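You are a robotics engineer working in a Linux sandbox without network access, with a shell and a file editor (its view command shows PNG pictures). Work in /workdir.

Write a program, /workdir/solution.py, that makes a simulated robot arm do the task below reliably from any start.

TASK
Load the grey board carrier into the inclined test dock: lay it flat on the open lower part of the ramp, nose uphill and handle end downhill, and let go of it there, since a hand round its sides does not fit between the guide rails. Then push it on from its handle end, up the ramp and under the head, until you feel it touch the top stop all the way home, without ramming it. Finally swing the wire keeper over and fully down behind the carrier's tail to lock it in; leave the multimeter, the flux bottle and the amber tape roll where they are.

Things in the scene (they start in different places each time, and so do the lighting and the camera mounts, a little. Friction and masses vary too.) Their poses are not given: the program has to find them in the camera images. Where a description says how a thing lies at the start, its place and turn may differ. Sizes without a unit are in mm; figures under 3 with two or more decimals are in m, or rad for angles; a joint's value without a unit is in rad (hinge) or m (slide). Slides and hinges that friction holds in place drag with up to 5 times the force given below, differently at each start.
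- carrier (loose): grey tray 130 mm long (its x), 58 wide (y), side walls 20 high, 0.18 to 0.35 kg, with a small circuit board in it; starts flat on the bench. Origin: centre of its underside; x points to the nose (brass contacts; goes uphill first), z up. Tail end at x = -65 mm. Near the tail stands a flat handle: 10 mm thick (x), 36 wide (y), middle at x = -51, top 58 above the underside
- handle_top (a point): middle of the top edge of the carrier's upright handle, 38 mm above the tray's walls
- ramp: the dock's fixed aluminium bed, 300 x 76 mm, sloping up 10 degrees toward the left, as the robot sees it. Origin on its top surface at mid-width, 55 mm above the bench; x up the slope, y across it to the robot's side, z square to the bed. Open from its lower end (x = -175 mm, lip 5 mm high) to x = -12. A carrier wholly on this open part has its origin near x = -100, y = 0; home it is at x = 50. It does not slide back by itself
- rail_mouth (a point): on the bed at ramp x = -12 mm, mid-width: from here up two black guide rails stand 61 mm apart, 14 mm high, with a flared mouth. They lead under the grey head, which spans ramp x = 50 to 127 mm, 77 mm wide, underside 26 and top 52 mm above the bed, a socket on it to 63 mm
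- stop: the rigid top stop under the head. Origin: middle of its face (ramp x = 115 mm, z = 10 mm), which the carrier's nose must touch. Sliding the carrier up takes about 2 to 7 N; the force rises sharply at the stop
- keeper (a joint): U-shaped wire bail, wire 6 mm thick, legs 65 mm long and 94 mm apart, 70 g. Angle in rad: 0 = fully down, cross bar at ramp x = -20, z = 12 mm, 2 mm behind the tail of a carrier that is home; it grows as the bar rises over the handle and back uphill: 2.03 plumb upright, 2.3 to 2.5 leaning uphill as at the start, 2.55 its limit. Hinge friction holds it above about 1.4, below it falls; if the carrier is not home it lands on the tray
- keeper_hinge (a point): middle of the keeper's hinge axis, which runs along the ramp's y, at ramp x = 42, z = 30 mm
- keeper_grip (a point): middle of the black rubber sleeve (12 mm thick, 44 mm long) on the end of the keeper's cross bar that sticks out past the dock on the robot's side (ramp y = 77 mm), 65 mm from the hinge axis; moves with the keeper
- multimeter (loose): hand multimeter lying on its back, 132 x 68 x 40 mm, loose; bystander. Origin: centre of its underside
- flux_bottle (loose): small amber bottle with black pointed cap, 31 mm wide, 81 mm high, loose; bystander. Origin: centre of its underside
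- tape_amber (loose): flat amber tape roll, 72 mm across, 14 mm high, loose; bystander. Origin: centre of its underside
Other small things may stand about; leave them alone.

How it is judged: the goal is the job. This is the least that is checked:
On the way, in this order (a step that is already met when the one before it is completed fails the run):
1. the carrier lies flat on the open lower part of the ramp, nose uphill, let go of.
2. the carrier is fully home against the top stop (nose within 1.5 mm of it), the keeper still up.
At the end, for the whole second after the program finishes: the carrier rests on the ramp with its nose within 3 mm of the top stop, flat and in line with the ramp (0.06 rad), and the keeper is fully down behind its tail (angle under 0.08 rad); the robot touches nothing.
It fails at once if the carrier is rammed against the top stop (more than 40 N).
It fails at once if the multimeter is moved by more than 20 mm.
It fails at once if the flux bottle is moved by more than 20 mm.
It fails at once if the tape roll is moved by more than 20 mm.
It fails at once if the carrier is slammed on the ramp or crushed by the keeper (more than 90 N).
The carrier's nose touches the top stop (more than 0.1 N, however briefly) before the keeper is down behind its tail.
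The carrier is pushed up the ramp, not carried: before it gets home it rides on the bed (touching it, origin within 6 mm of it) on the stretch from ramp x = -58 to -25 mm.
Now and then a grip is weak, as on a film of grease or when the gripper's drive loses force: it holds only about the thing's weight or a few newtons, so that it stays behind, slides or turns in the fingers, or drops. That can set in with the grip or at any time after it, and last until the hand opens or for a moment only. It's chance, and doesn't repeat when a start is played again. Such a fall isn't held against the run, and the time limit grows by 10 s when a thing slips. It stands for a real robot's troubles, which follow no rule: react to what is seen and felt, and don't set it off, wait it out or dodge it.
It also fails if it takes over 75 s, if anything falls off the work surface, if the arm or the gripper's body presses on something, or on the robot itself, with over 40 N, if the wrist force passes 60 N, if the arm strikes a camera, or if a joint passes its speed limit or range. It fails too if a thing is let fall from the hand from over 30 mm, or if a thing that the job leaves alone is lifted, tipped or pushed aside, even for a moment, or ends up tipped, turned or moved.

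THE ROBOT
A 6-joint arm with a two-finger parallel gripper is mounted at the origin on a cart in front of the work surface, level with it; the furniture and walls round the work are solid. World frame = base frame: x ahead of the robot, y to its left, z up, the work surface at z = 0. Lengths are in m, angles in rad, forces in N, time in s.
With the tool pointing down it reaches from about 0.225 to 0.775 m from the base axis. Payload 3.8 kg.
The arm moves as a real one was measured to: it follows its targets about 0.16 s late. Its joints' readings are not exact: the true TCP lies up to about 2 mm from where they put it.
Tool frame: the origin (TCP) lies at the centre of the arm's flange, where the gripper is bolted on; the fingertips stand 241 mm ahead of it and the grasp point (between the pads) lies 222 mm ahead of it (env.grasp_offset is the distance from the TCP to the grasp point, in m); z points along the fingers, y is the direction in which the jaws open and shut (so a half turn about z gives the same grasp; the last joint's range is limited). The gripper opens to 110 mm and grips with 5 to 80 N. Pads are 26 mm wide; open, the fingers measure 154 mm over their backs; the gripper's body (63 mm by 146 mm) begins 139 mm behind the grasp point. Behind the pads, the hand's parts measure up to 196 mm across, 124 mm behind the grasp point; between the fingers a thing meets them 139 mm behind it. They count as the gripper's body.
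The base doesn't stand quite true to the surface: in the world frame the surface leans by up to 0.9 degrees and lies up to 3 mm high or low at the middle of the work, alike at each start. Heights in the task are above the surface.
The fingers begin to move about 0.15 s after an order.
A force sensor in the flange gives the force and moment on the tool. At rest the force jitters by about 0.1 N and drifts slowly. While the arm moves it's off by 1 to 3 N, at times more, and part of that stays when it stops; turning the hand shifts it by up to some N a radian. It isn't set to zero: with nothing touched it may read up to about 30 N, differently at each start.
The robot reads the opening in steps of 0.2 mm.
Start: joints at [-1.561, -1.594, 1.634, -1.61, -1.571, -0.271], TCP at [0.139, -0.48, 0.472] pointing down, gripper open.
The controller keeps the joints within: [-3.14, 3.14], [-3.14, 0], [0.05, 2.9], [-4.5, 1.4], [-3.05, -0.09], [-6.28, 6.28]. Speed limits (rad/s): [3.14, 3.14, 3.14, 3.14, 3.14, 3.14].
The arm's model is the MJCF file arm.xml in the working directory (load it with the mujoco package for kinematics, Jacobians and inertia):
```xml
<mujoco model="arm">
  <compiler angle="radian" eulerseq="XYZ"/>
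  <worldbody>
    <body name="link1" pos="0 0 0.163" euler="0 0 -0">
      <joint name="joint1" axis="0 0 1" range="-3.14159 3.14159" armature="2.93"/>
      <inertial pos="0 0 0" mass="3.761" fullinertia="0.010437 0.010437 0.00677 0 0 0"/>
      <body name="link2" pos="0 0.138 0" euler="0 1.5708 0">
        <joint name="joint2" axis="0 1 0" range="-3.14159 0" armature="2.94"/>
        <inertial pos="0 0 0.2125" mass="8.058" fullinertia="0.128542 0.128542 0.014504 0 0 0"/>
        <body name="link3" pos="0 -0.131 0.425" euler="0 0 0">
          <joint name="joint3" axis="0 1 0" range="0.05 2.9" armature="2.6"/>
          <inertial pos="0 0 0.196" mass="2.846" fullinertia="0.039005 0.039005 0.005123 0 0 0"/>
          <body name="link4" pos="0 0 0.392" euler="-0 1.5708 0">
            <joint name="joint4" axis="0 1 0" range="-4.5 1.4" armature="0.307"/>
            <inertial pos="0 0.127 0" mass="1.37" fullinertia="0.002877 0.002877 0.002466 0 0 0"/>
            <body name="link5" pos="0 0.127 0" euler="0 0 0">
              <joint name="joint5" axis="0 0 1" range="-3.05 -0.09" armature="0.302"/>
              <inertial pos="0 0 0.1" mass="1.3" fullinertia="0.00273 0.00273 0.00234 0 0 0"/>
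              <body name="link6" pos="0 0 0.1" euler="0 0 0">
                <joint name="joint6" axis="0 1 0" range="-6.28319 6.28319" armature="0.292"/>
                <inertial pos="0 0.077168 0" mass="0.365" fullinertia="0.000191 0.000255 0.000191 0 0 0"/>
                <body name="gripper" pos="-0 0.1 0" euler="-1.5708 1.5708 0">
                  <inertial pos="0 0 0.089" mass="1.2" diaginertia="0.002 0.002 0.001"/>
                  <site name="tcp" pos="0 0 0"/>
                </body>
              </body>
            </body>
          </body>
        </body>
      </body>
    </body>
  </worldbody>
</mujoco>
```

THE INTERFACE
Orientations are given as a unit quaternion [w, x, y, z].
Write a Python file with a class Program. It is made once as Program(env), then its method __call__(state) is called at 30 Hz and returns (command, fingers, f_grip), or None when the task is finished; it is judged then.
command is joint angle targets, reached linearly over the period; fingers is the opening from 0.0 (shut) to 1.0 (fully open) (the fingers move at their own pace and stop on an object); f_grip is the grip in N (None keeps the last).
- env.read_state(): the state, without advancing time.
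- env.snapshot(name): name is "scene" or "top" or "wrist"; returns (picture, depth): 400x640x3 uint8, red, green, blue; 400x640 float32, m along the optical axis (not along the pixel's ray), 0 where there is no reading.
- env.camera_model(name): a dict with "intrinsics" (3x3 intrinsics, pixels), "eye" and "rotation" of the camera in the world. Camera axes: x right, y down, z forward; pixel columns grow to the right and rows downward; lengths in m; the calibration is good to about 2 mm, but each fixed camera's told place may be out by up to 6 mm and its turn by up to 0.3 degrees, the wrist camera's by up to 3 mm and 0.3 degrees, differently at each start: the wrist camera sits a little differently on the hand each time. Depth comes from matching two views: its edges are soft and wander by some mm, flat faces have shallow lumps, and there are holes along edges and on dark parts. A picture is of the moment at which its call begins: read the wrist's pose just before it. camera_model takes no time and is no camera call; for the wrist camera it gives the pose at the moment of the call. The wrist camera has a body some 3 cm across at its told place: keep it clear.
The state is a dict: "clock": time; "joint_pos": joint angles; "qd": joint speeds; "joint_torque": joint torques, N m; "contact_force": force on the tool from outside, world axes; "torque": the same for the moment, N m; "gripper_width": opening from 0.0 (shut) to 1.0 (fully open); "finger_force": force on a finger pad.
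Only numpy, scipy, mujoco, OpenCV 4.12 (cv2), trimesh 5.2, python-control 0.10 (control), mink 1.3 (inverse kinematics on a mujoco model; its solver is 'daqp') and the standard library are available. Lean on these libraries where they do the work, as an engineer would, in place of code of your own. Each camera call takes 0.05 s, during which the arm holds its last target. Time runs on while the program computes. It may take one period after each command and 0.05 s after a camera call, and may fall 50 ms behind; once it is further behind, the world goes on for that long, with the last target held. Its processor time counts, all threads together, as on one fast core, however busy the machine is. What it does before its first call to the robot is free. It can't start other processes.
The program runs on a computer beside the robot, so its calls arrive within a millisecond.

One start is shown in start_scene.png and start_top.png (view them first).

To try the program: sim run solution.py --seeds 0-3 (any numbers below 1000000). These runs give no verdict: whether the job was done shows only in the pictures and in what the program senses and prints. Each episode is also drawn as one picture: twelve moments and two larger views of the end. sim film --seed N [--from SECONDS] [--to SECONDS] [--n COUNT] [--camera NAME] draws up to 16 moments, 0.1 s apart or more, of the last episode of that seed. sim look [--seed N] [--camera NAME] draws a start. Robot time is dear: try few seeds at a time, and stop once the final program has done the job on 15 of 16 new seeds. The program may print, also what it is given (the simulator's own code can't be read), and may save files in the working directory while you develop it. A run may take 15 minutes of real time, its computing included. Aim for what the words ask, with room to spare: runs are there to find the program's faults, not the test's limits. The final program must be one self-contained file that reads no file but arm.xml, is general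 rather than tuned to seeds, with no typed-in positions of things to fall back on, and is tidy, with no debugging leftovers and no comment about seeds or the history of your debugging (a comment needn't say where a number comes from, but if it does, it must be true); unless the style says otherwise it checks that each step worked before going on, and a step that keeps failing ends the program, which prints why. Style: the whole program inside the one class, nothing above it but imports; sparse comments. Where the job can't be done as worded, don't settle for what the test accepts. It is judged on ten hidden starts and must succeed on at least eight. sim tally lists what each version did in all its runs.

View /workdir/start_scene.png

View /workdir/start_top.png

```bash
cd /workdir; ls -la; cat arm.xml | head -5; sim --help; sim run --help; sim look --help; sim film --help; nproc
```

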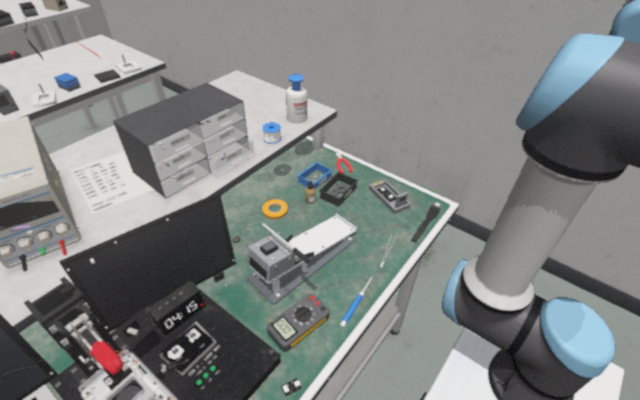

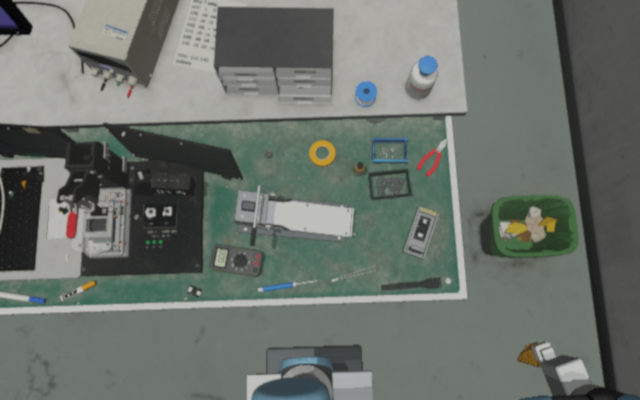

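```text
total 696
drwxr-xr-x  3 agent agent   4096 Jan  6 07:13 .
drwxr-xr-x 23 root  root    4096 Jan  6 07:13 ..
-rw-r--r--  1 agent agent   1902 Jan  1  1970 arm.xml
drwxr-xr-x  2 agent agent   4096 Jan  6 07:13 pics
-rw-r--r--  1 agent agent 400555 Jan  1  1970 start_scene.png
-rw-r--r--  1 agent agent 294586 Jan  1  1970 start_top.png
<mujoco model="arm">
  <compiler angle="radian" eulerseq="XYZ"/>
  <worldbody>
    <body name="link1" pos="0 0 0.163" euler="0 0 -0">
      <joint name="joint1" axis="0 0 1" range="-3.14159 3.14159" armature="2.93"/>
usage: sim [-h] {run,look,film,tally} ...

positional arguments:
  {run,look,film,tally}

options:
  -h, --help            show this help message and exit
usage: sim run [-h] [--seeds SEEDS] [--film] program

positional arguments:
  program

options:
  -h, --help     show this help message and exit
  --seeds SEEDS
  --film
usage: sim look [-h] [--seed SEED] [--camera CAMERA]

options:
  -h, --help       show this help message and exit
  --seed SEED
  --camera CAMERA
usage: sim film [-h] [--seed SEED] [--from START] [--to STOP] [--n N]
                [--camera CAMERA]

options:
  -h, --help       show this help message and exit
  --seed SEED
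  --from START
  --to STOP
  --n N
  --camera CAMERA
4
```

```bash
cd /workdir; for s in 1 2 3 4 5 6; do sim look --seed $s --camera top; done; ls pics; mkdir -p data
cat > grab.py <<'E'
import numpy as np, pickle, time, os
class Program:
    def __init__(s, env):
        s.env=env
    def __call__(s, st):
        d={'st':st}
        for n in ['top','scene','wrist']:
            d[n]=(s.env.camera_model(n),)+tuple(s.env.snapshot(n))
            print(n,d[n][0])
        print(st, s.env.grasp_offset)
        k=len(os.listdir('/workdir/data'))
        pickle.dump(d,open(f'/workdir/data/g{k}.pkl','wb'))
        return None
E
sim run grab.py --seeds 0-1; ls data pics
```

```text
picture: /workdir/pics/look_1.png
picture: /workdir/pics/look_2.png
picture: /workdir/pics/look_3.png
picture: /workdir/pics/look_4.png
picture: /workdir/pics/look_5.png
picture: /workdir/pics/look_6.png
look_1.png
look_2.png
look_3.png
look_4.png
look_5.png
look_6.png
seed 0: ran (1.45 s)
  peaks (forces smoothed over 0.04 s; joint_speed as a share of its limit): {'wrist_N': 0.04, 'joint_speed': 0.0}
  printed:
    top {'intrinsics': array([[530.55486517,   0.        , 320.62391134],
           [  0.        , 530.55486517, 196.84940882],
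           [  0.        ,   0.        ,   1.        ]]), 'eye': array([ 0.32769909, -0.03915884,  1.40169174]), 'rotation': array([ 0.06689526, -0.70229515,  0.70530579, -0.06964403])}
    scene {'intrinsics': array([[390.76018863,   0.        , 318.10393056],
           [  0.        , 390.76018863, 201.39357135],
           [  0.        ,   0.        ,   1.        ]]), 'eye': array([0.16343265, 0.52515069, 0.77698391]), 'rotation': array([ 0.11416678, -0.25129857,  0.88258184, -0.3806104 ])}
    wrist {'intrinsics': array([[292.52366216,   0.        , 314.36640238],
           [  0.        , 292.52366216, 201.80597213],
           [  0.        ,   0.        ,   1.        ]]), 'eye': array([ 0.17455501, -0.55598805,  0.45305791]), 'rotation': array([-0.01714278, -0.13856274,  0.98260727,  0.12243141])}
    {'clock': 0.0, 'joint_pos': array([-1.561296, -1.594296,  1.6338  , -1.610304, -1.5708  , -0.271308]), 'qd': array([ 5.79978342e-04, -7.27070461e-04, -2.03251105e-03, -6.50767107e-04,
           -2.55708825e-03, -3.01691097e-05]), 'joint_torque': array([ 2.49978111e-01, -2.35478288e+01, -2.45548594e+01, -2.80785022e+00,
            2.37905703e-02,  1.80614062e-03]), 'contact_force': array([  8.12186836,  15.77615242, -26.43563868]), 'torque': array([ 0.54011944, -0.53245153, -0.15104588]), 'finger_force': 0.0, 'gripper_width': 1.0005067873303168} 0.2224
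seed 1: ran (1.45 s)
  peaks (forces smoothed over 0.04 s; joint_speed as a share of its limit): {'wrist_N': 0.04, 'joint_speed': 0.0}
  printed:
    top {'intrinsics': array([[530.55486517,   0.        , 320.62391134],
           [  0.        , 530.55486517, 196.84940882],
           [  0.        ,   0.        ,   1.        ]]), 'eye': array([ 0.32743594, -0.0498603 ,  1.39723614]), 'rotation': array([ 0.05700501, -0.6980401 ,  0.71105934, -0.06233025])}
    scene {'intrinsics': array([[390.76018863,   0.        , 318.10393056],
           [  0.        , 390.76018863, 201.39357135],
           [  0.        ,   0.        ,   1.        ]]), 'eye': array([0.17962644, 0.54354179, 0.77946577]), 'rotation': array([ 0.11814699, -0.27878188,  0.87479693, -0.37822253])}
    wrist {'intrinsics': array([[292.52366216,   0.        , 314.36640238],
           [  0.        , 292.52366216, 201.80597213],
           [  0.        ,   0.        ,   1.        ]]), 'eye': array([ 0.17455307, -0.5559884 ,  0.45305715]), 'rotation': array([-0.01714278, -0.13856274,  0.98260727,  0.12243141])}
    {'clock': 0.0, 'joint_pos': array([-1.561296, -1.594296,  1.6338  , -1.610304, -1.5708  , -0.271296]), 'qd': array([-6.49247734e-04,  1.39448193e-04, -1.77033832e-03,  1.50577606e-05,
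            8.63464223e-04,  1.52083191e-03]), 'joint_torque': array([ 2.50932722e-01, -2.35536014e+01, -2.45526807e+01, -2.80719647e+00,
            2.86550568e-02,  4.14467711e-03]), 'contact_force': array([  2.39517026, -14.92156676,  -6.81359509]), 'torque': array([-0.18239976, -0.0074791 , -0.03695536]), 'finger_force': 0.0, 'gripper_width': 1.0005067873303168} 0.2224
2 run
data:
g0.pkl
g1.pkl

pics:
look_1.png
look_2.png
look_3.png
look_4.png
look_5.png
look_6.png
```

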